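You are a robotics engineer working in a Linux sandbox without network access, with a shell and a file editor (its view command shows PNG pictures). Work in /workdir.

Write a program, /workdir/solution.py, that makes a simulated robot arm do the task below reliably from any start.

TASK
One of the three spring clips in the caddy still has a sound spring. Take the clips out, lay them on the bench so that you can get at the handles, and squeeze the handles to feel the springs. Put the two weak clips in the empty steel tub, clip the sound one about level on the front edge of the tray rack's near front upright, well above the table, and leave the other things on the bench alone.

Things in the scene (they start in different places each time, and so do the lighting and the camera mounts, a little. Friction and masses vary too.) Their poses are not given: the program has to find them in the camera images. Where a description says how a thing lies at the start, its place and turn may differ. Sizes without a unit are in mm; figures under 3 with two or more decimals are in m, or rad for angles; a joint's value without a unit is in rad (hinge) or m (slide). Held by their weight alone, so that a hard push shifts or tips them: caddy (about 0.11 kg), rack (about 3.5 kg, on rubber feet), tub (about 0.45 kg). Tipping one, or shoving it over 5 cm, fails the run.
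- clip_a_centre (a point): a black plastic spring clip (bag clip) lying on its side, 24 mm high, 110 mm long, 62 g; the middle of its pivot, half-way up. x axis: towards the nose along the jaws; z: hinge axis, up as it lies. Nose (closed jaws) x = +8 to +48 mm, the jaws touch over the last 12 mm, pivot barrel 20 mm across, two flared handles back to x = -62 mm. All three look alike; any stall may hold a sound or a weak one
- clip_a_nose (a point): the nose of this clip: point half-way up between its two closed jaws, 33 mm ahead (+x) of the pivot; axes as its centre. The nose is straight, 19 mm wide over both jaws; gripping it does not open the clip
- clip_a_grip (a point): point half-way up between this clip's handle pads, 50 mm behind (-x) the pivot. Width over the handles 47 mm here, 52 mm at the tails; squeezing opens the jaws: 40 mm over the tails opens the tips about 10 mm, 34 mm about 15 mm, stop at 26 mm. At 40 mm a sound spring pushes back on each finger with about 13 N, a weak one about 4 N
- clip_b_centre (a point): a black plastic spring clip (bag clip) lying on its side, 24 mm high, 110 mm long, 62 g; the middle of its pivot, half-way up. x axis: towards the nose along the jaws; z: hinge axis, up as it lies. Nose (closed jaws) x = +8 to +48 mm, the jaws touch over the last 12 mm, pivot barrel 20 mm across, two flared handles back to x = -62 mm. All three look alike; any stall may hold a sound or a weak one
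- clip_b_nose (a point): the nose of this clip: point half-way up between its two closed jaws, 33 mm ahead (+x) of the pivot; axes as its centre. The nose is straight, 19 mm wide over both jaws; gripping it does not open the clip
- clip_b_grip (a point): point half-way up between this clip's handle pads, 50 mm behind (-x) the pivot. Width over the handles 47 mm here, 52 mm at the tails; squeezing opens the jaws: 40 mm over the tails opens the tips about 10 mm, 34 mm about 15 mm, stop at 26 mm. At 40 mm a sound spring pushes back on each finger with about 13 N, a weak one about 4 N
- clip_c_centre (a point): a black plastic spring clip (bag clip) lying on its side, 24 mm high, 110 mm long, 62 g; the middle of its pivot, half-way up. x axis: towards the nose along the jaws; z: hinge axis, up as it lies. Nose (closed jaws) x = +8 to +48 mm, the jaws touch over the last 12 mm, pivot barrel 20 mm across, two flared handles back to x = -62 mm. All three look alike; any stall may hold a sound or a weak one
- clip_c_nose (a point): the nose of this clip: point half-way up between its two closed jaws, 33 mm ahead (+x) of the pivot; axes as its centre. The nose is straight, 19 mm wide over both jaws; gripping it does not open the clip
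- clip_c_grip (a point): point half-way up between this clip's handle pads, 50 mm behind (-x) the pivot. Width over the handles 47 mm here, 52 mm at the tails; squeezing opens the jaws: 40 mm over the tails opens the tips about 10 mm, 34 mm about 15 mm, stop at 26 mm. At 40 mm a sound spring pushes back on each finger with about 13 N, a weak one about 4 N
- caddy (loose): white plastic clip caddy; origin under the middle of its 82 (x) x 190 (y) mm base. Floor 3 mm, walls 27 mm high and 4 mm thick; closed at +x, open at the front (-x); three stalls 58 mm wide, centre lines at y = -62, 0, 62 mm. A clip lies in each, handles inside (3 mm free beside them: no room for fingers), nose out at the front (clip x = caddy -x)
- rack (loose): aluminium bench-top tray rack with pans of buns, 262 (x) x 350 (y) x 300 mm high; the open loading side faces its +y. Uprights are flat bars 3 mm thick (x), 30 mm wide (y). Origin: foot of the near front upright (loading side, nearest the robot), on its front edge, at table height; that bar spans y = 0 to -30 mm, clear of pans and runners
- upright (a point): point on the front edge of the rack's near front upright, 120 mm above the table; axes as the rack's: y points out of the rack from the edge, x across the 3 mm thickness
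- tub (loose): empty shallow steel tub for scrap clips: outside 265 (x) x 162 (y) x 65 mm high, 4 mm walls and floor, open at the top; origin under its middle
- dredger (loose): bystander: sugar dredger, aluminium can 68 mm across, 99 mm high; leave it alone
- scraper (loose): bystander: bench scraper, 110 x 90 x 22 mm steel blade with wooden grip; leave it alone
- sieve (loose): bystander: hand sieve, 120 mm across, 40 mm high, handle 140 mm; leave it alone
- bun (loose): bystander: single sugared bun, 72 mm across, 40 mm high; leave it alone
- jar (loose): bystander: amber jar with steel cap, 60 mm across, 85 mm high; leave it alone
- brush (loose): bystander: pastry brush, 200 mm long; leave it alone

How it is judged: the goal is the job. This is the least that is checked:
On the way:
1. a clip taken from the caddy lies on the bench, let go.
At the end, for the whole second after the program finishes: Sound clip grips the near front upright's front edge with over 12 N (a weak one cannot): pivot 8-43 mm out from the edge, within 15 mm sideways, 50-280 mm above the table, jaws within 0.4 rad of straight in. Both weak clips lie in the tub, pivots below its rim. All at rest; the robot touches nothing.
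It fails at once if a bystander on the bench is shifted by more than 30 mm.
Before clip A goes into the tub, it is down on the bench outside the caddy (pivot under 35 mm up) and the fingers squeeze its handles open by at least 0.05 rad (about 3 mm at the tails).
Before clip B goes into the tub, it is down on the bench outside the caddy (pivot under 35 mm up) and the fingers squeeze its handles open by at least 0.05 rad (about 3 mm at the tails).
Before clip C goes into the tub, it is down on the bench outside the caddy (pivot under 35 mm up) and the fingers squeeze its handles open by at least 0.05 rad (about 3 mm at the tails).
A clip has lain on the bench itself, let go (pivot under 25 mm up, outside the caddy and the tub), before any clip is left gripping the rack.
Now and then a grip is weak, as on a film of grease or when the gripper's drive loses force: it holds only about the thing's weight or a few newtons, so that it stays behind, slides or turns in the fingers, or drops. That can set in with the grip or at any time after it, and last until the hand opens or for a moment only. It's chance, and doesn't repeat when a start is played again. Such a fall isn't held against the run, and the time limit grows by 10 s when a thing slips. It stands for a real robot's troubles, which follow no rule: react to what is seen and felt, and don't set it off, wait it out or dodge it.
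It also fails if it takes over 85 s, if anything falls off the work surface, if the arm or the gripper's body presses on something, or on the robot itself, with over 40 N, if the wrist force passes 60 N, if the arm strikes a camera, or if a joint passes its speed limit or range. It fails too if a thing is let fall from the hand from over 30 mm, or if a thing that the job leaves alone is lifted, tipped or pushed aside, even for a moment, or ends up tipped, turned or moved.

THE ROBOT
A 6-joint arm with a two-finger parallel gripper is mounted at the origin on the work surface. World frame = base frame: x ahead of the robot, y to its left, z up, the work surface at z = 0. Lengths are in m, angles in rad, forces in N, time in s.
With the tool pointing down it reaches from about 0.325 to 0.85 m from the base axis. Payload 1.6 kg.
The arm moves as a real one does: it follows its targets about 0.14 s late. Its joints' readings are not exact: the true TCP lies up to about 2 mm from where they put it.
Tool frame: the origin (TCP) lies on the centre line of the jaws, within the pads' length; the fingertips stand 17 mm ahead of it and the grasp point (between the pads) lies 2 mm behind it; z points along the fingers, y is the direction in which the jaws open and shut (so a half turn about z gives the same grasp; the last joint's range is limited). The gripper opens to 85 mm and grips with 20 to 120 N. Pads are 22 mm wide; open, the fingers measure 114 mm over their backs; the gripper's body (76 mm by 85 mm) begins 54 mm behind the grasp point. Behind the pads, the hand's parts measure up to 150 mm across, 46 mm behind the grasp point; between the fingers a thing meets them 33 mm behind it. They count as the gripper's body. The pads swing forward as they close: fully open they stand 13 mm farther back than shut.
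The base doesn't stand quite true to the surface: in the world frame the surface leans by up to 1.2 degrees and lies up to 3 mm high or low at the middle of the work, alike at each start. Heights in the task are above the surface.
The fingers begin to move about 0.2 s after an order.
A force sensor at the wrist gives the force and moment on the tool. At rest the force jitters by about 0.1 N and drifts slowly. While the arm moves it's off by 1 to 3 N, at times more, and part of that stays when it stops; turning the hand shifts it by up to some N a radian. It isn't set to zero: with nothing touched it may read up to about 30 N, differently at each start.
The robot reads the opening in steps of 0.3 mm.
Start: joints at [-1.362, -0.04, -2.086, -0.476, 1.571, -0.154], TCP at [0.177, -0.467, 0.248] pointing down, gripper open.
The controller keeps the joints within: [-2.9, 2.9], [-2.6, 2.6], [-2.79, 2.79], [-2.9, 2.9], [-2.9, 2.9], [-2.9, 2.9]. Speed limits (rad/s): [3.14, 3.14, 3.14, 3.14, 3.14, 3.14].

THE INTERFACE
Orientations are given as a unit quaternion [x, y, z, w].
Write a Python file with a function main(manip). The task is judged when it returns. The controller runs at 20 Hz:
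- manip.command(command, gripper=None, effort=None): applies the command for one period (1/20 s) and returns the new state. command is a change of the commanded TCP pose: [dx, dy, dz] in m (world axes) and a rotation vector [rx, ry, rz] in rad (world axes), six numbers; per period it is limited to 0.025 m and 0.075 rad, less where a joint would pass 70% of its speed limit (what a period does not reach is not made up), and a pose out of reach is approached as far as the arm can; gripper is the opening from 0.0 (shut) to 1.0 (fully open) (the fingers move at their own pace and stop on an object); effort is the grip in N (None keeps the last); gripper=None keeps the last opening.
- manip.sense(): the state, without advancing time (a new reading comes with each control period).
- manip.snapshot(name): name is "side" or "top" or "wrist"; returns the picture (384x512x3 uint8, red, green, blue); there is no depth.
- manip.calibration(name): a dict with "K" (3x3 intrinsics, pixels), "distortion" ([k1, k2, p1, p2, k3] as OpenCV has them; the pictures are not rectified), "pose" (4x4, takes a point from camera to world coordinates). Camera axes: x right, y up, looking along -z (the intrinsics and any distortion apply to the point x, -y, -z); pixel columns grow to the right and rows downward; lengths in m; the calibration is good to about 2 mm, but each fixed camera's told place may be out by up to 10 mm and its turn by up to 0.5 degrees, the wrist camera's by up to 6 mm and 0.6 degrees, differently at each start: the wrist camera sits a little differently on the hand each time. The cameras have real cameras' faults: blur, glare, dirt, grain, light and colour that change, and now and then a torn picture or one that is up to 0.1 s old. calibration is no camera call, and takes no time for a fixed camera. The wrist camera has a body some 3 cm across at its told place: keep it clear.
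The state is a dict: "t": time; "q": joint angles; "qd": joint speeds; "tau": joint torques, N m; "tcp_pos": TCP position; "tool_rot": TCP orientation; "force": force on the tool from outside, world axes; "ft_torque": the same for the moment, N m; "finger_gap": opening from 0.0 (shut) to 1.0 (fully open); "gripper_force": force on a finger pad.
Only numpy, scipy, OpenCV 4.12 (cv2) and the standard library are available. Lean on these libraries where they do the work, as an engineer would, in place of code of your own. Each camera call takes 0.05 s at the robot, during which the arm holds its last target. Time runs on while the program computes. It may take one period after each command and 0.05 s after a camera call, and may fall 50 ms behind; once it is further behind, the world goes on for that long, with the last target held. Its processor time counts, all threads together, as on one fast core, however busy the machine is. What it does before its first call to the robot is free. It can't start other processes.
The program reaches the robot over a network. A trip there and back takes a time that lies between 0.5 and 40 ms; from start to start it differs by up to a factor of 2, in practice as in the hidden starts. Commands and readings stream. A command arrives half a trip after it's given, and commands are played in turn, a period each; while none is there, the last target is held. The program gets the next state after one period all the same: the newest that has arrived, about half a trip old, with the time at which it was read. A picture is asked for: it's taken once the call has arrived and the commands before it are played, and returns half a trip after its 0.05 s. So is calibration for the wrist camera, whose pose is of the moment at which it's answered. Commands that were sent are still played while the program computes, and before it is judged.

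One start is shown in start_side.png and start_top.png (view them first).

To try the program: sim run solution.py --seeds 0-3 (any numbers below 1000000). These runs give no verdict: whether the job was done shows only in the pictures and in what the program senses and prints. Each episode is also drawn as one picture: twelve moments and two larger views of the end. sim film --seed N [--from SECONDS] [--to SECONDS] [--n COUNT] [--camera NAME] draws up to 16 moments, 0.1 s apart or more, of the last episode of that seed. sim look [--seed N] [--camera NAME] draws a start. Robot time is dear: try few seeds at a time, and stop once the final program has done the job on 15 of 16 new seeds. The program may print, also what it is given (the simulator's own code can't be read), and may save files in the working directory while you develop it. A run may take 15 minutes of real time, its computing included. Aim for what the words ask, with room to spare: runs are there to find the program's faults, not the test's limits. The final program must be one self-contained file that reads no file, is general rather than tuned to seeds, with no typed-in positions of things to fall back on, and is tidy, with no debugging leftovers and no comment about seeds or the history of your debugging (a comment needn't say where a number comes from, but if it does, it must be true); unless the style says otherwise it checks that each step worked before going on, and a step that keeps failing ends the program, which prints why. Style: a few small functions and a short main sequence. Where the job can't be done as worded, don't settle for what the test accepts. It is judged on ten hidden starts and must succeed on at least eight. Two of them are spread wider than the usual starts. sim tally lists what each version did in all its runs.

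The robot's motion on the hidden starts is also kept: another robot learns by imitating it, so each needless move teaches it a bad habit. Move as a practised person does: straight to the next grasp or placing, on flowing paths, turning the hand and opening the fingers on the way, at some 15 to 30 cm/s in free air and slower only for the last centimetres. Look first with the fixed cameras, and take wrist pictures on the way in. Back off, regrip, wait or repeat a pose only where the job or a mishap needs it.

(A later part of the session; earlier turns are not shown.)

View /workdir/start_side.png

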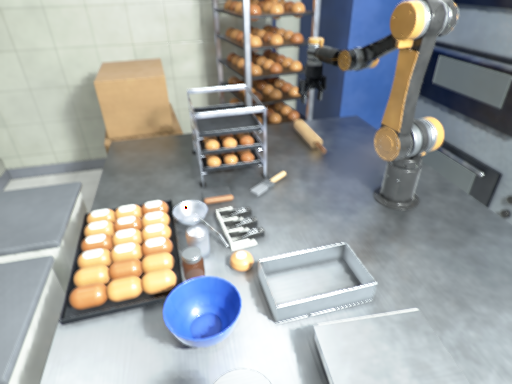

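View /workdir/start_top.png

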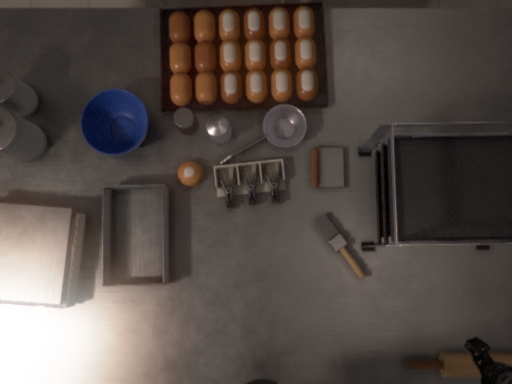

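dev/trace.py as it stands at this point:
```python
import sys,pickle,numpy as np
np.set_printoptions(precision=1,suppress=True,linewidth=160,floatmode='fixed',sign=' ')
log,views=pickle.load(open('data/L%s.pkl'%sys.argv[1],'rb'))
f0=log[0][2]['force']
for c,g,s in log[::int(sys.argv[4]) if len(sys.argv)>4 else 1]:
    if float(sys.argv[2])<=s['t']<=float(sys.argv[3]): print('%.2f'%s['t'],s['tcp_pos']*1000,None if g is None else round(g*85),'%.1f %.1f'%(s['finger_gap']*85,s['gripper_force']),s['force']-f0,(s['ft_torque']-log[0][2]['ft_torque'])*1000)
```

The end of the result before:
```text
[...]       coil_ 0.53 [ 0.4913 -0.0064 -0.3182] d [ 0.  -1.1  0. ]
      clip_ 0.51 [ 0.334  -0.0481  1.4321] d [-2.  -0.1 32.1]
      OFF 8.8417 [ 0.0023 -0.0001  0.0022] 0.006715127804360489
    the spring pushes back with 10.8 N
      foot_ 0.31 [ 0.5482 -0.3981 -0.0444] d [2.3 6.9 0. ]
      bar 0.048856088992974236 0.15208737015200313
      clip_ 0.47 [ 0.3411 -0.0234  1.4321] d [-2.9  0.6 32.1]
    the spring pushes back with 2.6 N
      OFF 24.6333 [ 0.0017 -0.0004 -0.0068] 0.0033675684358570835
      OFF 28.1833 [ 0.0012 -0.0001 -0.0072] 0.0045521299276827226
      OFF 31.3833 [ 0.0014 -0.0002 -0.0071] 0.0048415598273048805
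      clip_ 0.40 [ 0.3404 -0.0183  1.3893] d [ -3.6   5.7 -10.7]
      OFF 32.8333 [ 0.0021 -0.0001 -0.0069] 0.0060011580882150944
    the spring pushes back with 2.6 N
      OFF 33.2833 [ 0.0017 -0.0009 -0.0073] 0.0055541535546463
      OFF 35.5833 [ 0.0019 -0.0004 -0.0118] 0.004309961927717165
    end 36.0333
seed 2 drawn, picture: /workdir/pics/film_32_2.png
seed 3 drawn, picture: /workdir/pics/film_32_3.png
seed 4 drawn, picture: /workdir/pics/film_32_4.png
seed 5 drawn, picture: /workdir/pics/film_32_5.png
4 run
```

```bash
cd /workdir; python3 dev/trace.py 3 20.3 24 2; python3 - <<'E'
import pickle,numpy as np
np.set_printoptions(precision=2,suppress=True,linewidth=160)
for k in (3,5):
  log,_=pickle.load(open('/workdir/data/L%d.pkl'%k,'rb'))
  for c,g,s in log:
    if np.abs(s['qd']).max()>1.85 or np.abs(s['q']).max()>2.72 or np.linalg.norm(c[3:])>.074: print(k,'%.2f'%s['t'],s['tcp_pos'],s['q'],s['qd'],c[:3]*20,np.linalg.norm(c[3:]).round(3))
E
sim film --seed 3 --from 20.5 --to 23.2 --n 8
```

View /workdir/pics/film_32_3.png

```text
picture: /workdir/pics/part_0_3.png
Traceback (most recent call last):
  File "/workdir/dev/trace.py", line 3, in <module>
    log,views=pickle.load(open('data/L%s.pkl'%sys.argv[1],'rb'))
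                          ~~~~^^^^^^^^^^^^^^^^^^^^^^^^^^^^^^^^^
FileNotFoundError: [Errno 2] No such file or directory: 'data/L3.pkl'
Traceback (most recent call last):
  File "<stdin>", line 4, in <module>
FileNotFoundError: [Errno 2] No such file or directory: '/workdir/data/L3.pkl'
```

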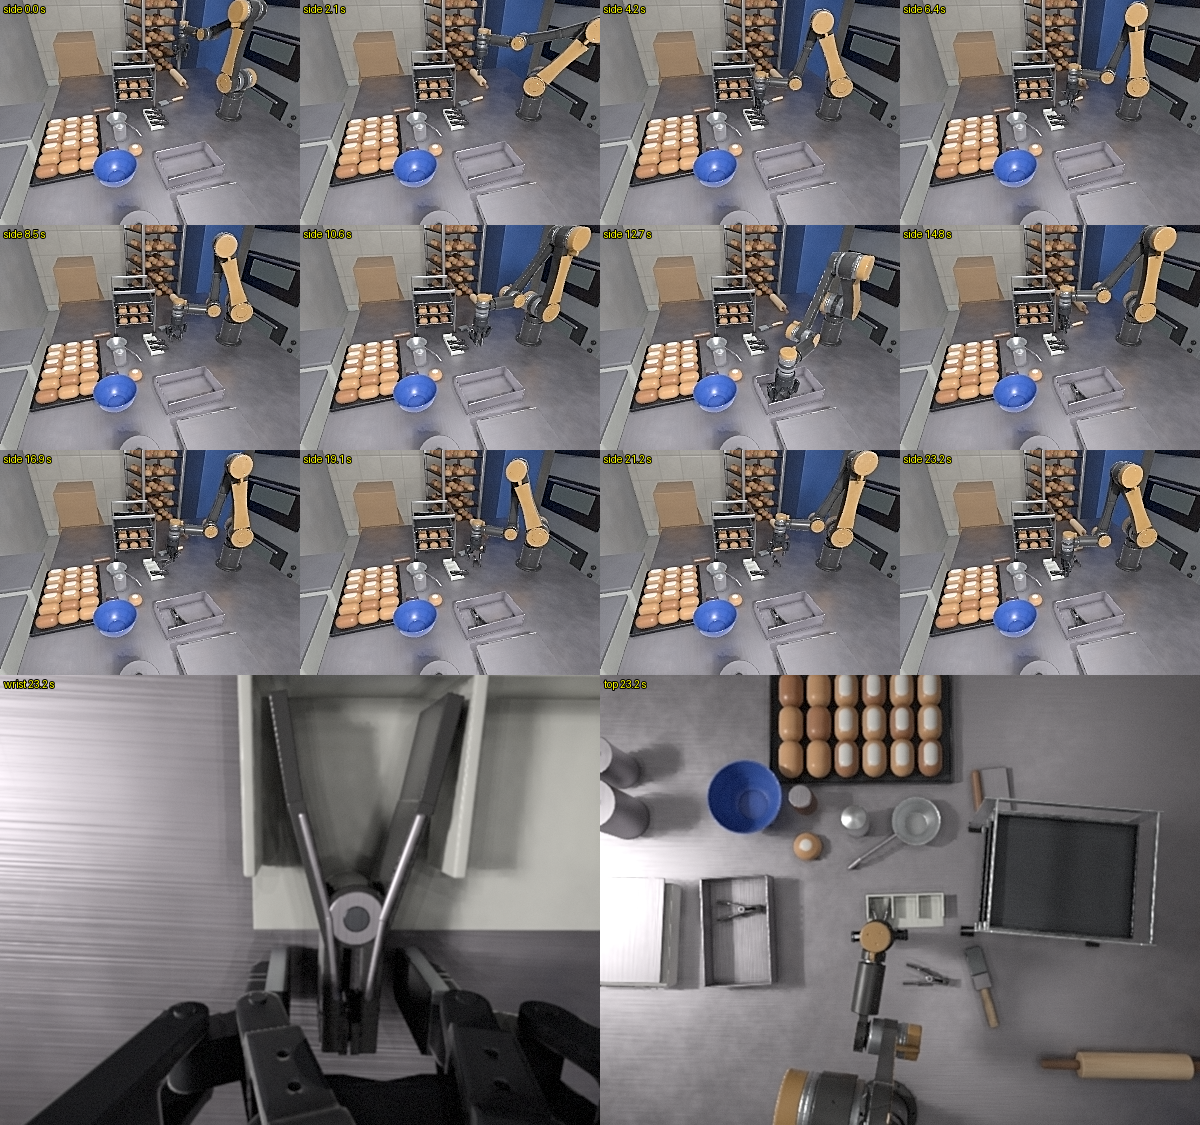

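```bash
cd /workdir; python3 - <<'E'
import pickle,numpy as np
from scipy.spatial.transform import Rotation as R
from scipy.optimize import least_squares
np.set_printoptions(precision=3,suppress=True,linewidth=180)
for k in (5,):
  log,_=pickle.load(open('/workdir/data/L%d.pkl'%k,'rb'))
  for c,g,s in log:
    if np.abs(s['qd']).max()>1.8 or np.abs(s['q']).max()>2.74 or np.linalg.norm(c[3:])>.074: print(k,'%.2f'%s['t'],s['tcp_pos'],s['q'],s['qd'],c[:3]*20,np.linalg.norm(c[3:]).round(3))
S=[s for k in (0,2,4,5) for c,g,s in pickle.load(open('/workdir/data/L%d.pkl'%k,'rb'))[0]]
import collections
for s in S[::60]:
    print(round(np.hypot(*s['tcp_pos'][:2]),3),round(s['tcp_pos'][2],3),s['q'])
E
```

```text
5 5.95 [ 0.34  -0.084  0.056] [-0.457  0.226 -2.743 -1.387  1.562 -1.383] [-0.004 -0.039 -0.071 -0.028 -0.001 -1.216] [-0.021  0.009  0.   ] 0.055
5 6.00 [ 0.339 -0.083  0.056] [-0.457  0.224 -2.747 -1.388  1.562 -1.444] [-0.004 -0.038 -0.068 -0.027 -0.    -1.176] [-0.02   0.008  0.   ] 0.052
5 6.05 [ 0.338 -0.083  0.056] [-0.457  0.222 -2.75  -1.39   1.562 -1.502] [-0.004 -0.036 -0.065 -0.023 -0.    -1.077] [-0.018  0.007  0.   ] 0.048
5 6.10 [ 0.337 -0.082  0.056] [-0.457  0.221 -2.753 -1.391  1.562 -1.556] [-0.004 -0.033 -0.06  -0.022 -0.    -1.023] [-0.016  0.007  0.   ] 0.043
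5 6.15 [ 0.336 -0.082  0.056] [-0.458  0.219 -2.756 -1.392  1.562 -1.607] [-0.003 -0.031 -0.056 -0.021 -0.001 -0.93 ] [-0.015  0.006  0.   ] 0.039
5 6.20 [ 0.335 -0.082  0.056] [-0.458  0.218 -2.759 -1.393  1.562 -1.654] [-0.003 -0.028 -0.051 -0.019 -0.    -0.848] [-0.013  0.005  0.   ] 0.034
5 6.25 [ 0.334 -0.081  0.056] [-0.458  0.216 -2.761 -1.394  1.562 -1.696] [-0.002 -0.025 -0.046 -0.017 -0.001 -0.76 ] [-0.011  0.004  0.   ] 0.029
5 6.30 [ 0.333 -0.081  0.056] [-0.458  0.215 -2.763 -1.395  1.562 -1.734] [-0.002 -0.023 -0.04  -0.015  0.    -0.671] [-0.009  0.004  0.   ] 0.023
5 6.35 [ 0.333 -0.081  0.056] [-0.458  0.214 -2.765 -1.395  1.562 -1.767] [-0.001 -0.017 -0.035 -0.017 -0.    -0.578] [-0.007  0.003 -0.016] 0.018
5 6.40 [ 0.332 -0.08   0.056] [-0.458  0.214 -2.767 -1.397  1.562 -1.795] [-0.002 -0.    -0.034 -0.055  0.    -0.478] [-0.005  0.001 -0.058] 0.012
5 6.45 [ 0.332 -0.08   0.056] [-0.458  0.217 -2.768 -1.404  1.562 -1.818] [ 0.021  0.145 -0.029 -0.213 -0.    -0.378] [-0.004  0.    -0.092] 0.007
5 6.50 [ 0.333 -0.08   0.054] [-0.456  0.23  -2.77  -1.419  1.562 -1.835] [ 0.007  0.351 -0.041 -0.404  0.095 -0.278] [-0.002 -0.001 -0.113] 0.001
5 6.55 [ 0.333 -0.079  0.051] [-0.456  0.253 -2.772 -1.445  1.565 -1.847] [-0.003  0.564 -0.032 -0.599 -0.037 -0.175] [-0.001 -0.001 -0.119] 0.0
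5 6.60 [ 0.332 -0.08   0.047] [-0.456  0.285 -2.773 -1.478  1.562 -1.854] [-0.015  0.716 -0.027 -0.736  0.044 -0.101] [-0.001 -0.001 -0.108] 0.0
5 6.65 [ 0.332 -0.08   0.042] [-0.457  0.323 -2.774 -1.517  1.562 -1.858] [-0.009  0.78  -0.015 -0.78   0.005 -0.055] [-0.001 -0.001 -0.082] 0.0
5 6.70 [ 0.332 -0.08   0.037] [-0.457  0.361 -2.775 -1.555  1.562 -1.86 ] [-0.031  0.739 -0.005 -0.726 -0.    -0.03 ] [-0.001 -0.    -0.045] 0.0
5 6.75 [ 0.331 -0.08   0.032] [-0.459  0.395 -2.775 -1.587  1.562 -1.862] [ 0.005  0.597  0.001 -0.581  0.022 -0.015] [-0.    -0.    -0.006] 0.0
5 6.80 [ 0.331 -0.08   0.029] [-0.459  0.42  -2.775 -1.611  1.562 -1.862] [-0.003  0.388 -0.002 -0.377 -0.039 -0.009] [0. 0. 0.] 0.0
5 6.85 [ 0.331 -0.08   0.027] [-0.46   0.434 -2.775 -1.626  1.562 -1.863] [-0.001  0.215  0.001 -0.219  0.     0.   ] [0. 0. 0.] 0.0
5 6.90 [ 0.331 -0.08   0.026] [-0.46   0.442 -2.775 -1.634  1.562 -1.862] [ 0.     0.109  0.    -0.122 -0.     0.001] [0. 0. 0.] 0.0
5 6.95 [ 0.331 -0.08   0.025] [-0.46   0.446 -2.775 -1.639  1.562 -1.863] [ 0.     0.053 -0.001 -0.065  0.     0.   ] [0. 0. 0.] 0.0
5 7.00 [ 0.331 -0.08   0.025] [-0.46   0.448 -2.775 -1.641  1.562 -1.862] [-0.     0.026 -0.001 -0.037 -0.    -0.   ] [0. 0. 0.] 0.0
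5 7.05 [ 0.331 -0.08   0.025] [-0.46   0.449 -2.775 -1.642  1.562 -1.863] [ 0.     0.014 -0.    -0.017  0.001 -0.   ] [0. 0. 0.] 0.0
5 7.10 [ 0.331 -0.08   0.025] [-0.46   0.45  -2.775 -1.643  1.562 -1.862] [-0.     0.009 -0.    -0.011  0.    -0.001] [0. 0. 0.] 0.0
5 7.15 [ 0.331 -0.08   0.025] [-0.46   0.45  -2.775 -1.643  1.562 -1.862] [-0.     0.006  0.    -0.006 -0.     0.006] [0. 0. 0.] 0.0
5 7.20 [ 0.331 -0.08   0.025] [-0.46   0.45  -2.775 -1.643  1.562 -1.862] [-0.     0.003  0.    -0.003  0.     0.005] [0. 0. 0.] 0.0
5 7.25 [ 0.331 -0.08   0.025] [-0.46   0.45  -2.774 -1.643  1.562 -1.862] [-0.     0.003  0.005 -0.002 -0.001  0.004] [0. 0. 0.] 0.0
5 7.30 [ 0.331 -0.08   0.025] [-0.46   0.45  -2.774 -1.644  1.562 -1.861] [-0.     0.002  0.004 -0.002 -0.     0.003] [0. 0. 0.] 0.0
5 7.35 [ 0.331 -0.08   0.025] [-0.46   0.45  -2.774 -1.644  1.562 -1.861] [ 0.     0.002  0.003 -0.    -0.     0.003] [0. 0. 0.] 0.0
5 7.40 [ 0.331 -0.08   0.025] [-0.46   0.451 -2.774 -1.644  1.562 -1.861] [0.    0.002 0.003 0.001 0.    0.002] [0. 0. 0.] 0.0
5 7.45 [ 0.331 -0.08   0.025] [-0.46   0.451 -2.774 -1.644  1.562 -1.861] [0.    0.001 0.002 0.    0.001 0.001] [0. 0. 0.] 0.0
5 7.69 [ 0.332 -0.081  0.025] [-0.46   0.451 -2.773 -1.644  1.563 -1.861] [0.001 0.001 0.001 0.001 0.001 0.002] [ 0.003  0.024 -0.001] 0.0
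5 7.74 [ 0.332 -0.081  0.025] [-0.46   0.451 -2.773 -1.644  1.563 -1.86 ] [ 0.006  0.002  0.001 -0.005 -0.002  0.022] [ 0.009  0.07  -0.001] 0.001
5 7.79 [ 0.332 -0.08   0.025] [-0.458  0.451 -2.773 -1.644  1.563 -1.858] [ 0.078  0.006 -0.    -0.015 -0.     0.074] [ 0.014  0.113 -0.002] 0.002
5 7.84 [ 0.332 -0.078  0.025] [-0.451  0.451 -2.773 -1.645  1.563 -1.852] [ 0.175  0.012 -0.    -0.027 -0.001  0.148] [ 0.019  0.148 -0.003] 0.003
5 7.89 [ 0.333 -0.074  0.025] [-0.44   0.452 -2.774 -1.647  1.563 -1.842] [ 0.281  0.017 -0.014 -0.039  0.008  0.228] [ 0.022  0.175 -0.004] 0.003
5 7.94 [ 0.334 -0.068  0.025] [-0.423  0.453 -2.775 -1.649  1.563 -1.827] [ 0.379  0.022 -0.024 -0.04   0.005  0.304] [ 0.025  0.192 -0.004] 0.004
5 7.99 [ 0.335 -0.061  0.025] [-0.402  0.454 -2.776 -1.651  1.563 -1.809] [ 0.46   0.024 -0.018 -0.037  0.006  0.38 ] [ 0.025  0.198 -0.004] 0.004
5 8.04 [ 0.336 -0.053  0.025] [-0.377  0.456 -2.776 -1.653  1.563 -1.788] [ 0.517  0.025 -0.009 -0.028  0.006  0.43 ] [ 0.025  0.192 -0.004] 0.004
5 8.09 [ 0.338 -0.043  0.024] [-0.351  0.457 -2.776 -1.653  1.564 -1.765] [ 0.546  0.022  0.    -0.015  0.007  0.456] [ 0.022  0.175 -0.004] 0.003
5 8.14 [ 0.339 -0.034  0.024] [-0.323  0.458 -2.776 -1.654  1.564 -1.742] [ 0.544  0.019 -0.001  0.     0.007  0.454] [ 0.019  0.148 -0.003] 0.003
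5 8.19 [ 0.339 -0.025  0.024] [-0.297  0.459 -2.776 -1.654  1.565 -1.719] [ 0.526  0.015  0.012 -0.     0.012  0.424] [ 0.014  0.112 -0.002] 0.002
5 8.24 [ 0.34  -0.016  0.024] [-0.271  0.459 -2.775 -1.654  1.565 -1.698] [0.495 0.009 0.028 0.001 0.024 0.358] [ 0.009  0.069 -0.001] 0.001
5 8.29 [ 0.341 -0.009  0.024] [-0.251  0.46  -2.774 -1.653  1.569 -1.682] [0.353 0.007 0.032 0.023 0.001 0.282] [ 0.003  0.023 -0.   ] 0.0
5 8.34 [ 0.342 -0.004  0.024] [-0.236  0.46  -2.772 -1.652  1.569 -1.669] [0.239 0.005 0.025 0.027 0.    0.194] [0. 0. 0.] 0.0
5 8.39 [ 0.342 -0.001  0.024] [-0.227  0.46  -2.771 -1.651  1.569 -1.661] [ 0.134  0.002  0.016  0.024 -0.     0.114] [0.    0.    0.013] 0.0
5 8.44 [0.342 0.001 0.023] [-0.222  0.46  -2.771 -1.649  1.569 -1.656] [ 0.066  0.     0.01   0.046 -0.     0.061] [0.    0.    0.013] 0.0
5 8.49 [0.342 0.002 0.023] [-0.22   0.459 -2.77  -1.646  1.568 -1.654] [ 0.028 -0.048  0.002  0.071 -0.012  0.032] [0.    0.    0.013] 0.0
5 8.54 [0.342 0.002 0.023] [-0.219  0.456 -2.77  -1.642  1.567 -1.653] [ 0.011 -0.078  0.001  0.083 -0.01   0.016] [0. 0. 0.] 0.0
5 8.59 [0.342 0.002 0.024] [-0.218  0.452 -2.77  -1.639  1.567 -1.652] [ 0.003 -0.065  0.002  0.058 -0.008  0.008] [0. 0. 0.] 0.0
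5 8.64 [0.342 0.002 0.025] [-0.218  0.449 -2.77  -1.637  1.567 -1.652] [ 0.005 -0.059  0.017 -0.003  0.002  0.004] [0. 0. 0.] 0.0
5 8.69 [0.343 0.002 0.026] [-0.218  0.447 -2.769 -1.637  1.567 -1.651] [ 0.003 -0.04   0.018  0.005 -0.003  0.002] [0. 0. 0.] 0.0
5 8.74 [0.343 0.002 0.026] [-0.218  0.446 -2.769 -1.637  1.567 -1.651] [ 0.    -0.01   0.001  0.012  0.     0.001] [0. 0. 0.] 0.0
5 8.79 [0.344 0.002 0.026] [-0.218  0.446 -2.769 -1.637  1.567 -1.651] [ 0.    -0.004 -0.     0.005 -0.001  0.001] [0. 0. 0.] 0.0
5 8.84 [0.343 0.002 0.026] [-0.218  0.445 -2.769 -1.636  1.567 -1.651] [ 0.    -0.001  0.     0.002  0.001  0.001] [0. 0. 0.] 0.0
5 8.89 [0.343 0.002 0.026] [-0.218  0.445 -2.769 -1.636  1.567 -1.651] [ 0.    -0.001 -0.     0.002 -0.     0.   ] [0. 0. 0.] 0.0
5 8.94 [0.343 0.002 0.026] [-0.218  0.445 -2.769 -1.636  1.567 -1.651] [-0.    -0.003  0.     0.003 -0.     0.   ] [0.   0.   0.02] 0.0
5 8.99 [0.343 0.002 0.026] [-0.218  0.444 -2.769 -1.635  1.567 -1.651] [-0.001 -0.044 -0.001  0.064 -0.002 -0.   ] [0.   0.   0.02] 0.0
5 9.04 [0.343 0.001 0.026] [-0.218  0.441 -2.769 -1.63   1.567 -1.651] [-0.009 -0.083 -0.002  0.123 -0.004 -0.   ] [0.   0.   0.02] 0.0
5 9.09 [0.343 0.001 0.027] [-0.219  0.436 -2.769 -1.624  1.567 -1.651] [-0.002 -0.119 -0.003  0.116 -0.012  0.   ] [0. 0. 0.] 0.0
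5 9.14 [0.343 0.001 0.027] [-0.218  0.431 -2.769 -1.619  1.566 -1.651] [ 0.006 -0.089 -0.002  0.091 -0.007 -0.001] [0. 0. 0.] 0.0
5 9.19 [0.343 0.001 0.028] [-0.218  0.427 -2.769 -1.615  1.566 -1.651] [ 0.002 -0.049 -0.005  0.067  0.    -0.   ] [0. 0. 0.] 0.0
5 9.24 [0.343 0.001 0.028] [-0.218  0.425 -2.769 -1.613  1.566 -1.651] [-0.002 -0.025 -0.006  0.029  0.003  0.   ] [0. 0. 0.] 0.0
5 9.29 [0.343 0.001 0.028] [-0.218  0.424 -2.77  -1.612  1.566 -1.651] [-0.004 -0.013 -0.005  0.015  0.     0.   ] [0. 0. 0.] 0.0
5 9.34 [0.342 0.001 0.028] [-0.219  0.424 -2.77  -1.611  1.565 -1.651] [-0.011 -0.014 -0.003  0.02  -0.    -0.   ] [0.001 0.001 0.073] 0.0
5 9.39 [0.342 0.001 0.028] [-0.22   0.419 -2.77  -1.606  1.566 -1.651] [-0.056 -0.192 -0.007  0.219  0.002 -0.   ] [0.002 0.002 0.204] 0.0
5 9.44 [0.341 0.    0.031] [-0.22   0.399 -2.771 -1.583  1.562 -1.651] [ 0.003 -0.662 -0.003  0.705  0.033  0.001] [0.004 0.002 0.295] 0.0
5 9.49 [0.341 0.001 0.037] [-0.22   0.351 -2.771 -1.533  1.565 -1.651] [ 0.007 -1.237  0.     1.279 -0.035  0.004] [0.004 0.002 0.327] 0.0
5 9.54 [0.341 0.001 0.046] [-0.22   0.279 -2.769 -1.458  1.565 -1.651] [ 0.009 -1.621  0.073  1.691  0.     0.006] [ 0.013 -0.01   0.299] 0.001
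5 9.59 [0.342 0.001 0.058] [-0.219  0.193 -2.763 -1.367  1.565 -1.651] [ 0.007 -1.786  0.161  1.912  0.001  0.001] [ 0.033 -0.038  0.217] 0.004
5 9.64 [0.343 0.001 0.071] [-0.219  0.106 -2.753 -1.273  1.564 -1.651] [ 0.036 -1.643  0.235  1.817 -0.038  0.   ] [ 0.052 -0.066  0.094] 0.006
5 9.69 [0.345 0.    0.083] [-0.217  0.034 -2.741 -1.192  1.561 -1.651] [-0.024 -1.198  0.258  1.392 -0.1   -0.053] [ 0.071 -0.093  0.03 ] 0.009
5 18.78 [ 0.347 -0.053  0.052] [-0.366  0.25  -2.741 -1.407  1.56  -1.462] [-0.062 -0.036 -0.073 -0.032 -0.    -1.07 ] [-0.023 -0.01   0.   ] 0.043
5 18.83 [ 0.345 -0.054  0.052] [-0.368  0.248 -2.745 -1.409  1.56  -1.515] [-0.058 -0.033 -0.068 -0.032 -0.    -1.012] [-0.02  -0.009  0.   ] 0.039
5 18.88 [ 0.344 -0.054  0.052] [-0.371  0.247 -2.748 -1.41   1.56  -1.565] [-0.054 -0.03  -0.062 -0.027  0.    -0.925] [-0.018 -0.008  0.   ] 0.034
5 18.93 [ 0.343 -0.055  0.052] [-0.374  0.245 -2.751 -1.412  1.56  -1.61 ] [-0.048 -0.028 -0.055 -0.026  0.    -0.831] [-0.015 -0.007  0.   ] 0.029
5 18.98 [ 0.342 -0.055  0.052] [-0.376  0.244 -2.754 -1.413  1.56  -1.65 ] [-0.042 -0.024 -0.049 -0.022  0.    -0.734] [-0.012 -0.005  0.   ] 0.023
5 19.03 [ 0.341 -0.055  0.052] [-0.378  0.243 -2.756 -1.414  1.56  -1.685] [-0.037 -0.019 -0.042 -0.022 -0.001 -0.613] [-0.01  -0.004 -0.016] 0.018
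5 19.08 [ 0.341 -0.056  0.052] [-0.38   0.243 -2.758 -1.416  1.56  -1.714] [-0.031 -0.    -0.04  -0.059 -0.    -0.506] [-0.007 -0.003 -0.058] 0.012
5 19.13 [ 0.34  -0.056  0.052] [-0.381  0.246 -2.759 -1.423  1.56  -1.738] [-0.006  0.14  -0.032 -0.211 -0.    -0.4  ] [-0.005 -0.002 -0.092] 0.007
5 19.18 [ 0.34  -0.056  0.051] [-0.38   0.258 -2.761 -1.438  1.56  -1.756] [ 0.027  0.348 -0.034 -0.399 -0.001 -0.291] [-0.002 -0.001 -0.113] 0.001
5 19.23 [ 0.34  -0.055  0.048] [-0.38   0.281 -2.763 -1.463  1.564 -1.769] [-0.013  0.551 -0.03  -0.583  0.025 -0.186] [-0.001 -0.001 -0.119] 0.0
5 19.28 [ 0.34  -0.056  0.043] [-0.381  0.312 -2.764 -1.495  1.563 -1.776] [-0.011  0.701 -0.02  -0.712 -0.051 -0.106] [-0.001 -0.001 -0.108] 0.0
5 19.33 [ 0.34  -0.056  0.038] [-0.382  0.349 -2.765 -1.532  1.561 -1.78 ] [-0.02   0.762 -0.008 -0.755  0.023 -0.057] [-0.001 -0.001 -0.082] 0.0
5 19.38 [ 0.34  -0.056  0.033] [-0.383  0.387 -2.765 -1.569  1.561 -1.783] [-0.038  0.721  0.002 -0.701 -0.001 -0.031] [-0.001 -0.    -0.045] 0.0
5 19.43 [ 0.339 -0.057  0.028] [-0.384  0.419 -2.765 -1.601  1.561 -1.784] [-0.001  0.581 -0.004 -0.559  0.037 -0.016] [-0.    -0.    -0.006] 0.0
5 19.48 [ 0.339 -0.057  0.025] [-0.385  0.443 -2.765 -1.624  1.561 -1.785] [-0.002  0.379  0.002 -0.361 -0.034 -0.009] [0. 0. 0.] 0.0
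5 19.53 [ 0.338 -0.057  0.023] [-0.385  0.458 -2.765 -1.638  1.56  -1.785] [-0.001  0.209  0.001 -0.214 -0.    -0.007] [0. 0. 0.] 0.0
5 19.58 [ 0.338 -0.057  0.022] [-0.385  0.466 -2.765 -1.646  1.561 -1.785] [-0.     0.106 -0.    -0.119  0.013 -0.004] [0. 0. 0.] 0.0
5 19.63 [ 0.339 -0.057  0.022] [-0.385  0.469 -2.765 -1.65   1.561 -1.786] [ 0.     0.052 -0.    -0.062  0.01  -0.002] [0. 0. 0.] 0.0
5 19.68 [ 0.339 -0.057  0.021] [-0.385  0.471 -2.765 -1.653  1.562 -1.786] [-0.     0.025  0.004 -0.038  0.008 -0.002] [0. 0. 0.] 0.0
5 19.73 [ 0.339 -0.057  0.021] [-0.385  0.472 -2.764 -1.654  1.562 -1.786] [ 0.     0.014  0.007 -0.018  0.005 -0.001] [0. 0. 0.] 0.0
5 19.78 [ 0.339 -0.057  0.021] [-0.385  0.473 -2.764 -1.655  1.562 -1.786] [-0.     0.008  0.007 -0.01   0.005 -0.001] [0. 0. 0.] 0.0
5 19.83 [ 0.339 -0.057  0.021] [-0.385  0.473 -2.764 -1.655  1.562 -1.786] [ 0.     0.005  0.006 -0.006  0.004 -0.001] [0. 0. 0.] 0.0
5 19.88 [ 0.339 -0.057  0.021] [-0.385  0.473 -2.764 -1.655  1.563 -1.786] [-0.     0.004  0.004 -0.004  0.003 -0.001] [0. 0. 0.] 0.0
5 19.93 [ 0.339 -0.057  0.021] [-0.385  0.473 -2.763 -1.655  1.563 -1.786] [ 0.     0.003  0.003 -0.001  0.002  0.   ] [0. 0. 0.] 0.0
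5 19.98 [ 0.34  -0.057  0.021] [-0.385  0.473 -2.763 -1.655  1.563 -1.786] [-0.     0.002  0.003 -0.003  0.002 -0.   ] [0. 0. 0.] 0.0
5 20.03 [ 0.34  -0.057  0.021] [-0.385  0.474 -2.763 -1.655  1.563 -1.786] [ 0.     0.002  0.002 -0.     0.002 -0.001] [0. 0. 0.] 0.0
5 20.08 [ 0.34  -0.057  0.021] [-0.385  0.474 -2.763 -1.655  1.563 -1.786] [ 0.001  0.002  0.001 -0.     0.001 -0.   ] [0. 0. 0.] 0.0
5 20.13 [ 0.34  -0.057  0.021] [-0.385  0.474 -2.763 -1.655  1.563 -1.786] [ 0.     0.001  0.001 -0.002  0.001 -0.001] [0. 0. 0.] 0.0
5 20.38 [ 0.34  -0.057  0.021] [-0.385  0.474 -2.763 -1.655  1.563 -1.786] [-0.     0.     0.    -0.     0.001 -0.   ] [ 0.003  0.024 -0.   ] 0.0
5 20.43 [ 0.34  -0.057  0.021] [-0.385  0.474 -2.763 -1.655  1.563 -1.786] [ 0.007  0.001  0.001 -0.002 -0.001 -0.   ] [ 0.008  0.07  -0.001] 0.001
5 20.48 [ 0.34  -0.056  0.021] [-0.383  0.474 -2.763 -1.656  1.563 -1.784] [ 0.079  0.005  0.    -0.009 -0.001  0.08 ] [ 0.013  0.112 -0.002] 0.002
5 20.53 [ 0.34  -0.054  0.021] [-0.376  0.474 -2.763 -1.656  1.563 -1.778] [ 0.176  0.009  0.    -0.012  0.     0.152] [ 0.017  0.148 -0.003] 0.003
5 20.58 [ 0.341 -0.05   0.021] [-0.365  0.475 -2.763 -1.657  1.563 -1.768] [ 0.284  0.013  0.001 -0.015  0.007  0.233] [ 0.02   0.175 -0.004] 0.003
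5 20.63 [ 0.342 -0.044  0.021] [-0.348  0.476 -2.763 -1.658  1.564 -1.753] [ 0.379  0.015 -0.    -0.011  0.005  0.304] [ 0.022  0.192 -0.004] 0.004
5 20.68 [ 0.342 -0.037  0.021] [-0.327  0.476 -2.763 -1.658  1.564 -1.735] [ 0.458  0.016  0.    -0.003  0.005  0.38 ] [ 0.023  0.198 -0.004] 0.004
5 20.73 [ 0.343 -0.028  0.021] [-0.303  0.477 -2.762 -1.658  1.564 -1.714] [ 0.515  0.016  0.019 -0.     0.006  0.429] [ 0.022  0.193 -0.004] 0.004
5 20.78 [ 0.345 -0.019  0.021] [-0.276  0.478 -2.761 -1.658  1.565 -1.691] [ 0.544  0.013  0.037 -0.001  0.007  0.454] [ 0.021  0.176 -0.004] 0.003
5 20.83 [ 0.346 -0.01   0.021] [-0.249  0.479 -2.759 -1.657  1.565 -1.668] [0.541 0.011 0.051 0.038 0.007 0.451] [ 0.017  0.15  -0.003] 0.003
5 20.88 [ 0.347 -0.001  0.021] [-0.222  0.479 -2.756 -1.655  1.565 -1.645] [0.521 0.008 0.058 0.053 0.007 0.42 ] [ 0.013  0.115 -0.002] 0.002
5 20.93 [0.348 0.008 0.021] [-0.197  0.479 -2.753 -1.652  1.566 -1.625] [0.502 0.005 0.061 0.057 0.007 0.364] [ 0.008  0.073 -0.002] 0.001
5 20.98 [0.349 0.015 0.02 ] [-0.176  0.48  -2.75  -1.649  1.569 -1.608] [0.354 0.003 0.054 0.052 0.002 0.282] [ 0.003  0.027 -0.001] 0.001
5 21.03 [0.349 0.02  0.02 ] [-0.161  0.48  -2.748 -1.647  1.569 -1.595] [ 0.245  0.002  0.04   0.045 -0.     0.201] [ 0.  0. -0.] 0.0
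5 21.08 [0.349 0.024 0.02 ] [-0.152  0.48  -2.746 -1.645  1.569 -1.587] [ 0.138  0.001  0.024  0.032 -0.001  0.119] [0. 0. 0.] 0.0
5 21.13 [0.35  0.025 0.02 ] [-0.147  0.48  -2.745 -1.644  1.569 -1.582] [ 0.068  0.     0.013  0.021 -0.     0.065] [0.    0.    0.013] 0.0
5 21.18 [0.349 0.026 0.02 ] [-0.144  0.48  -2.745 -1.642  1.569 -1.579] [ 0.03   0.     0.006  0.041 -0.013  0.035] [0.    0.    0.013] 0.0
5 21.23 [0.349 0.026 0.02 ] [-0.144  0.479 -2.745 -1.639  1.568 -1.578] [ 0.011 -0.045 -0.     0.066 -0.011  0.018] [0.    0.    0.013] 0.0
5 21.28 [0.349 0.026 0.02 ] [-0.143  0.476 -2.745 -1.636  1.568 -1.577] [ 0.001 -0.074 -0.     0.076 -0.008  0.01 ] [0. 0. 0.] 0.0
5 21.33 [0.349 0.026 0.02 ] [-0.143  0.472 -2.745 -1.633  1.568 -1.577] [-0.001 -0.061  0.001  0.053 -0.008  0.005] [0. 0. 0.] 0.0
5 21.38 [0.349 0.026 0.021] [-0.143  0.47  -2.745 -1.631  1.567 -1.577] [ 0.006 -0.048  0.011 -0.006  0.001  0.001] [0. 0. 0.] 0.0
5 21.43 [0.35  0.026 0.022] [-0.143  0.468 -2.744 -1.631  1.567 -1.576] [ 0.    -0.028  0.005  0.013 -0.     0.   ] [0. 0. 0.] 0.0
5 21.48 [0.35  0.026 0.022] [-0.143  0.467 -2.744 -1.63   1.567 -1.576] [-0.    -0.011  0.     0.015 -0.     0.001] [0. 0. 0.] 0.0
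5 21.53 [0.35  0.026 0.022] [-0.143  0.467 -2.744 -1.63   1.567 -1.576] [-0.    -0.005 -0.     0.007 -0.     0.   ] [0. 0. 0.] 0.0
5 21.58 [0.35  0.026 0.022] [-0.143  0.466 -2.744 -1.63   1.567 -1.576] [-0.001 -0.002 -0.     0.006 -0.     0.   ] [0. 0. 0.] 0.0
5 21.63 [0.35  0.026 0.022] [-0.143  0.466 -2.744 -1.629  1.567 -1.576] [-0.    -0.002 -0.     0.004 -0.001  0.   ] [0. 0. 0.] 0.0
5 21.68 [0.35  0.026 0.022] [-0.143  0.466 -2.744 -1.629  1.567 -1.576] [ 0.    -0.003  0.     0.006 -0.    -0.   ] [0.   0.   0.02] 0.0
5 21.73 [0.35  0.026 0.022] [-0.143  0.465 -2.744 -1.628  1.567 -1.576] [-0.001 -0.043 -0.001  0.064 -0.012 -0.   ] [0.   0.   0.02] 0.0
5 21.78 [0.35  0.026 0.022] [-0.143  0.462 -2.744 -1.623  1.566 -1.576] [-0.005 -0.081 -0.001  0.112 -0.008 -0.   ] [0.   0.   0.02] 0.0
5 21.83 [0.35  0.026 0.023] [-0.144  0.457 -2.744 -1.618  1.566 -1.576] [-0.014 -0.112 -0.     0.105 -0.002 -0.   ] [0. 0. 0.] 0.0
5 21.88 [0.35  0.026 0.024] [-0.144  0.452 -2.744 -1.613  1.566 -1.576] [-0.012 -0.086 -0.     0.075 -0.002  0.001] [0. 0. 0.] 0.0
5 21.93 [0.35  0.025 0.024] [-0.145  0.449 -2.744 -1.61   1.566 -1.576] [-0.011 -0.049 -0.004  0.042  0.     0.   ] [0. 0. 0.] 0.0
5 21.98 [0.35  0.025 0.024] [-0.145  0.447 -2.744 -1.609  1.566 -1.576] [ 0.006 -0.025 -0.005  0.022  0.008  0.001] [0. 0. 0.] 0.0
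5 22.03 [0.35  0.025 0.025] [-0.145  0.446 -2.745 -1.608  1.566 -1.576] [ 0.007 -0.013 -0.004  0.01   0.     0.   ] [0. 0. 0.] 0.0
5 22.08 [0.35  0.026 0.025] [-0.144  0.445 -2.745 -1.608  1.566 -1.576] [ 0.006 -0.013 -0.003  0.017 -0.     0.   ] [0.001 0.    0.065] 0.0
5 22.13 [0.349 0.026 0.025] [-0.144  0.442 -2.745 -1.603  1.566 -1.576] [ 0.004 -0.16  -0.007  0.183  0.     0.   ] [0.002 0.001 0.187] 0.0
5 22.18 [0.349 0.026 0.027] [-0.144  0.424 -2.746 -1.584  1.566 -1.576] [ 0.002 -0.568 -0.009  0.601  0.001  0.   ] [0.003 0.002 0.283] 0.0
5 22.23 [0.349 0.026 0.033] [-0.144  0.382 -2.746 -1.54   1.566 -1.576] [ 0.003 -1.119 -0.     1.148  0.001  0.005] [0.004 0.003 0.343] 0.0
5 22.28 [0.348 0.026 0.042] [-0.144  0.315 -2.745 -1.47   1.566 -1.576] [ 0.01  -1.543  0.04   1.605 -0.     0.006] [0.004 0.003 0.357] 0.0
5 22.33 [0.349 0.026 0.054] [-0.143  0.231 -2.741 -1.383  1.566 -1.575] [ 0.012 -1.764  0.133  1.874 -0.     0.008] [0.018 0.02  0.324] 0.001
5 22.38 [0.35  0.026 0.068] [-0.142  0.141 -2.732 -1.285  1.566 -1.575] [ 0.032 -1.819  0.227  2.016  0.     0.021] [0.045 0.054 0.247] 0.003
5 22.43 [0.351 0.027 0.082] [-0.139  0.054 -2.718 -1.186  1.566 -1.573] [ 0.088 -1.628  0.316  1.895 -0.037  0.052] [0.071 0.087 0.138] 0.005
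5 30.13 [ 0.348 -0.047  0.048] [-0.349  0.286 -2.743 -1.448  1.563 -1.545] [-0.145 -0.031 -0.081 -0.046 -0.    -1.016] [-0.025 -0.031  0.001] 0.034
5 30.18 [ 0.347 -0.049  0.048] [-0.356  0.284 -2.747 -1.45   1.563 -1.595] [-0.131 -0.028 -0.071 -0.042 -0.    -0.915] [-0.021 -0.026  0.   ] 0.029
5 30.23 [ 0.345 -0.051  0.048] [-0.362  0.283 -2.75  -1.452  1.563 -1.639] [-0.116 -0.024 -0.063 -0.036  0.    -0.807] [-0.018 -0.021  0.   ] 0.023
5 30.28 [ 0.344 -0.052  0.048] [-0.368  0.282 -2.753 -1.453  1.563 -1.677] [-0.1   -0.018 -0.053 -0.034  0.    -0.674] [-0.014 -0.017 -0.016] 0.018
5 30.33 [ 0.343 -0.054  0.048] [-0.372  0.282 -2.756 -1.456  1.563 -1.709] [-0.083  0.    -0.048 -0.066  0.    -0.556] [-0.01  -0.012 -0.058] 0.012
5 30.38 [ 0.343 -0.055  0.048] [-0.376  0.285 -2.758 -1.463  1.563 -1.736] [-0.058  0.141 -0.037 -0.218 -0.001 -0.439] [-0.006 -0.007 -0.092] 0.007
5 30.43 [ 0.342 -0.055  0.046] [-0.378  0.297 -2.76  -1.479  1.563 -1.756] [-0.025  0.35  -0.033 -0.401 -0.001 -0.321] [-0.002 -0.002 -0.113] 0.001
5 30.48 [ 0.342 -0.055  0.043] [-0.379  0.32  -2.761 -1.503  1.563 -1.769] [-0.024  0.55  -0.027 -0.578  0.056 -0.204] [-0.001 -0.001 -0.119] 0.0
5 30.53 [ 0.342 -0.056  0.039] [-0.38   0.351 -2.762 -1.536  1.563 -1.778] [-0.021  0.701 -0.01  -0.705 -0.044 -0.117] [-0.001 -0.001 -0.108] 0.0
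5 30.58 [ 0.341 -0.056  0.034] [-0.381  0.388 -2.762 -1.572  1.563 -1.782] [-0.026  0.76   0.002 -0.745  0.006 -0.064] [-0.001 -0.001 -0.082] 0.0
5 30.63 [ 0.341 -0.057  0.028] [-0.383  0.425 -2.762 -1.608  1.563 -1.785] [-0.048  0.718  0.001 -0.689 -0.    -0.033] [-0.001 -0.    -0.045] 0.0
5 30.68 [ 0.34  -0.057  0.024] [-0.384  0.458 -2.762 -1.639  1.563 -1.786] [-0.006  0.579  0.    -0.542  0.005 -0.019] [-0.    -0.    -0.006] 0.0
5 30.73 [ 0.34  -0.057  0.02 ] [-0.384  0.482 -2.762 -1.662  1.562 -1.787] [-0.004  0.376  0.001 -0.355  0.    -0.01 ] [0. 0. 0.] 0.0
5 30.78 [ 0.339 -0.056  0.018] [-0.384  0.496 -2.762 -1.676  1.563 -1.787] [-0.002  0.208  0.006 -0.206  0.    -0.   ] [0. 0. 0.] 0.0
5 30.83 [ 0.34  -0.056  0.018] [-0.384  0.503 -2.762 -1.685  1.562 -1.787] [ 0.033  0.087 -0.017 -0.148 -0.046  0.053] [0. 0. 0.] 0.0
5 30.88 [ 0.34  -0.056  0.018] [-0.382  0.506 -2.763 -1.691  1.56  -1.785] [ 0.006  0.039 -0.009 -0.07  -0.01   0.007] [0. 0. 0.] 0.0
5 30.93 [ 0.34  -0.056  0.017] [-0.383  0.508 -2.761 -1.692  1.562 -1.787] [-0.031  0.036  0.039 -0.003  0.111 -0.013] [0. 0. 0.] 0.0
5 30.98 [ 0.34  -0.057  0.017] [-0.385  0.51  -2.76  -1.692  1.564 -1.787] [ 0.007  0.022 -0.007  0.003 -0.134  0.   ] [0. 0. 0.] 0.0
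5 31.03 [ 0.34  -0.057  0.017] [-0.385  0.511 -2.761 -1.692  1.563 -1.787] [ 0.001  0.014 -0.006  0.     0.002  0.   ] [0. 0. 0.] 0.0
5 31.08 [ 0.34  -0.057  0.017] [-0.385  0.511 -2.761 -1.692  1.563 -1.787] [ 0.     0.01  -0.001 -0.001  0.    -0.   ] [0. 0. 0.] 0.0
5 31.13 [ 0.34  -0.057  0.016] [-0.385  0.512 -2.76  -1.692  1.563 -1.787] [-0.001  0.007  0.002 -0.002  0.004  0.   ] [0. 0. 0.] 0.0
5 31.18 [ 0.34  -0.057  0.016] [-0.384  0.512 -2.76  -1.692  1.563 -1.787] [ 0.     0.005  0.001 -0.001  0.002  0.   ] [0. 0. 0.] 0.0
5 31.23 [ 0.34  -0.057  0.016] [-0.385  0.512 -2.761 -1.692  1.563 -1.787] [ 0.001  0.004 -0.    -0.     0.002  0.   ] [0. 0. 0.] 0.0
5 31.28 [ 0.34  -0.057  0.016] [-0.385  0.512 -2.76  -1.692  1.563 -1.787] [-0.003  0.003  0.     0.001  0.001  0.   ] [0. 0. 0.] 0.0
5 31.33 [ 0.34  -0.057  0.016] [-0.385  0.512 -2.76  -1.692  1.563 -1.787] [-0.001  0.002  0.003 -0.     0.001 -0.   ] [0. 0. 0.] 0.0
5 31.38 [ 0.34  -0.057  0.016] [-0.385  0.512 -2.76  -1.692  1.563 -1.787] [-0.001  0.002  0.002  0.     0.001  0.005] [0. 0. 0.] 0.0
5 31.63 [ 0.34  -0.057  0.016] [-0.385  0.513 -2.76  -1.692  1.563 -1.786] [ 0.     0.001  0.    -0.     0.     0.002] [ 0.003  0.022 -0.   ] 0.0
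5 31.68 [ 0.34  -0.057  0.016] [-0.385  0.513 -2.76  -1.692  1.563 -1.786] [ 0.002  0.002  0.001 -0.    -0.004  0.026] [ 0.008  0.066 -0.001] 0.0
5 31.73 [ 0.34  -0.056  0.016] [-0.383  0.513 -2.76  -1.692  1.563 -1.783] [0.072 0.004 0.001 0.002 0.    0.085] [ 0.013  0.106 -0.002] 0.001
5 31.78 [ 0.34  -0.054  0.016] [-0.377  0.513 -2.76  -1.692  1.563 -1.776] [0.166 0.008 0.    0.002 0.007 0.17 ] [ 0.018  0.141 -0.003] 0.001
5 31.83 [ 0.341 -0.05   0.016] [-0.366  0.514 -2.76  -1.692  1.563 -1.764] [ 0.27   0.012  0.001 -0.012  0.005  0.263] [ 0.021  0.169 -0.003] 0.001
5 31.88 [ 0.342 -0.045  0.016] [-0.35   0.514 -2.76  -1.693  1.563 -1.748] [ 0.364  0.014  0.    -0.007  0.004  0.362] [ 0.024  0.188 -0.004] 0.001
5 31.93 [ 0.342 -0.038  0.015] [-0.33   0.515 -2.76  -1.693  1.564 -1.726] [ 0.444  0.014  0.01  -0.001  0.006  0.447] [ 0.025  0.197 -0.004] 0.001
5 31.98 [ 0.343 -0.03   0.015] [-0.306  0.516 -2.759 -1.693  1.564 -1.702] [0.504 0.012 0.026 0.    0.006 0.51 ] [ 0.025  0.196 -0.004] 0.001
5 32.03 [ 0.345 -0.021  0.016] [-0.28   0.516 -2.757 -1.693  1.564 -1.675] [0.54  0.008 0.041 0.006 0.007 0.548] [ 0.023  0.185 -0.004] 0.001
5 32.08 [ 0.346 -0.012  0.015] [-0.252  0.517 -2.755 -1.691  1.565 -1.646] [0.55  0.006 0.055 0.051 0.007 0.556] [ 0.021  0.165 -0.003] 0.001
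5 32.13 [ 0.347 -0.002  0.015] [-0.225  0.517 -2.752 -1.688  1.565 -1.618] [0.534 0.002 0.065 0.067 0.007 0.535] [ 0.017  0.136 -0.003] 0.001
5 32.18 [0.349 0.007 0.015] [-0.199  0.517 -2.748 -1.684  1.565 -1.592] [0.514 0.    0.071 0.071 0.006 0.486] [ 0.013  0.1   -0.002] 0.001
5 32.23 [0.35  0.016 0.015] [-0.175  0.517 -2.745 -1.681  1.569 -1.569] [ 0.424  0.004  0.071  0.072 -0.009  0.406] [ 0.007  0.059 -0.001] 0.0
5 32.28 [0.35  0.022 0.015] [-0.157  0.517 -2.742 -1.678  1.569 -1.551] [0.316 0.    0.056 0.059 0.    0.308] [ 0.002  0.016 -0.   ] 0.0
5 33.58 [0.351 0.031 0.049] [-0.129  0.269 -2.737 -1.417  1.566 -1.518] [ 0.012 -1.778  0.099  1.862  0.     0.001] [0.015 0.029 0.324] 0.002
5 33.63 [0.351 0.031 0.063] [-0.128  0.178 -2.729 -1.319  1.566 -1.518] [ 0.04  -1.843  0.196  2.009 -0.002  0.001] [0.035 0.081 0.247] 0.006
5 33.68 [0.353 0.032 0.077] [-0.124  0.089 -2.717 -1.221  1.565 -1.516] [ 0.115 -1.664  0.283  1.899 -0.072  0.059] [0.054 0.13  0.138] 0.009
0.499 0.247 [-1.363 -0.038 -2.086 -0.473  1.569 -0.154]
0.444 0.032 [-0.215  0.455 -2.469 -1.348  1.559 -0.118]
0.353 0.027 [-0.353  0.427 -2.737 -1.578  1.564 -1.955]
0.394 0.107 [ 0.033  0.03  -2.576 -1.021  1.563 -1.589]
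0.566 0.104 [ 0.33   0.41  -2.058 -0.882  1.574 -1.033]
0.421 0.055 [-0.08   0.325 -2.538 -1.287  1.567 -0.041]
0.349 0.02 [-0.165  0.476 -2.746 -1.638  1.564 -1.765]
0.45 0.184 [-0.402 -0.033 -2.387 -0.859  1.351 -1.988]
0.441 0.174 [-0.417 -0.062 -2.365 -0.724  1.56  -1.716]
0.436 0.052 [ 0.065  0.358 -2.493 -1.274  1.566  0.104]
0.35 0.018 [-0.165  0.494 -2.744 -1.655  1.565 -1.765]
0.513 0.023 [ 0.447  0.555 -2.251 -1.221  1.572 -1.262]
0.473 0.127 [-0.171  0.155 -2.333 -0.909  1.566 -0.431]
0.366 0.025 [-0.531  0.449 -2.702 -1.576  1.562 -0.932]
0.496 0.161 [-0.443  0.16  -2.23  -0.814  1.236 -1.573]
0.557 0.196 [-0.716  0.197 -2.002 -0.621  1.56  -2.237]
0.438 0.043 [-0.205  0.399 -2.485 -1.305  1.564 -0.481]
0.36 0.023 [-0.161  0.453 -2.718 -1.589  1.569 -1.776]
0.499 0.028 [ 0.458  0.527 -2.298 -1.246  1.569 -0.919]
0.461 0.022 [-0.044  0.511 -2.416 -1.35   1.568 -0.319]
0.364 0.022 [-0.301  0.465 -2.704 -1.588  1.564 -1.904]
0.438 0.079 [ 0.593  0.248 -2.474 -1.141  1.574 -0.788]
0.381 0.215 [-0.405 -0.36  -2.438 -0.504  1.563 -0.402]
0.393 0.049 [-0.264  0.32  -2.621 -1.364  1.564 -0.862]
0.453 0.088 [-0.143  0.239 -2.423 -1.08   1.565 -0.693]
0.709 0.054 [ 0.491  0.788 -1.556 -0.752  1.574 -1.175]
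0.405 0.053 [-0.032  0.31  -2.584 -1.312  1.57  -0.624]
0.419 0.035 [-0.     0.41  -2.542 -1.367  1.565 -0.621]
0.67 0.19 [-0.414  0.475 -1.625 -0.519  1.563 -1.896]
0.471 0.054 [ 0.188  0.4   -2.382 -1.202  1.571 -0.393]
0.353 0.024 [-0.015  0.449 -2.737 -1.601  1.567 -1.616]
0.57 0.123 [ 0.499  0.372 -2.034 -0.822  1.573 -1.161]
0.399 0.205 [-0.666 -0.273 -2.423 -0.579  1.561 -0.059]
0.368 0.056 [-0.453  0.253 -2.694 -1.368  1.561 -0.519]
0.342 0.023 [-0.22   0.459 -2.77  -1.646  1.568 -1.654]
0.62 0.185 [-0.451  0.41  -1.953 -0.964  1.161 -2.021]
0.569 0.181 [-0.517  0.251 -1.981 -0.653  1.563 -1.552]
0.384 0.052 [-0.291  0.297 -2.646 -1.365  1.56  -0.083]
0.347 0.021 [-0.222  0.479 -2.756 -1.655  1.565 -1.645]
0.59 0.044 [ 0.314  0.6   -2.    -1.016  1.57  -1.377]
0.468 0.115 [-0.111  0.18  -2.357 -0.955  1.563  0.058]
0.36 0.047 [-0.306  0.296 -2.718 -1.433  1.563 -1.232]
0.353 0.017 [-0.13   0.494 -2.736 -1.647  1.567 -1.519]
```

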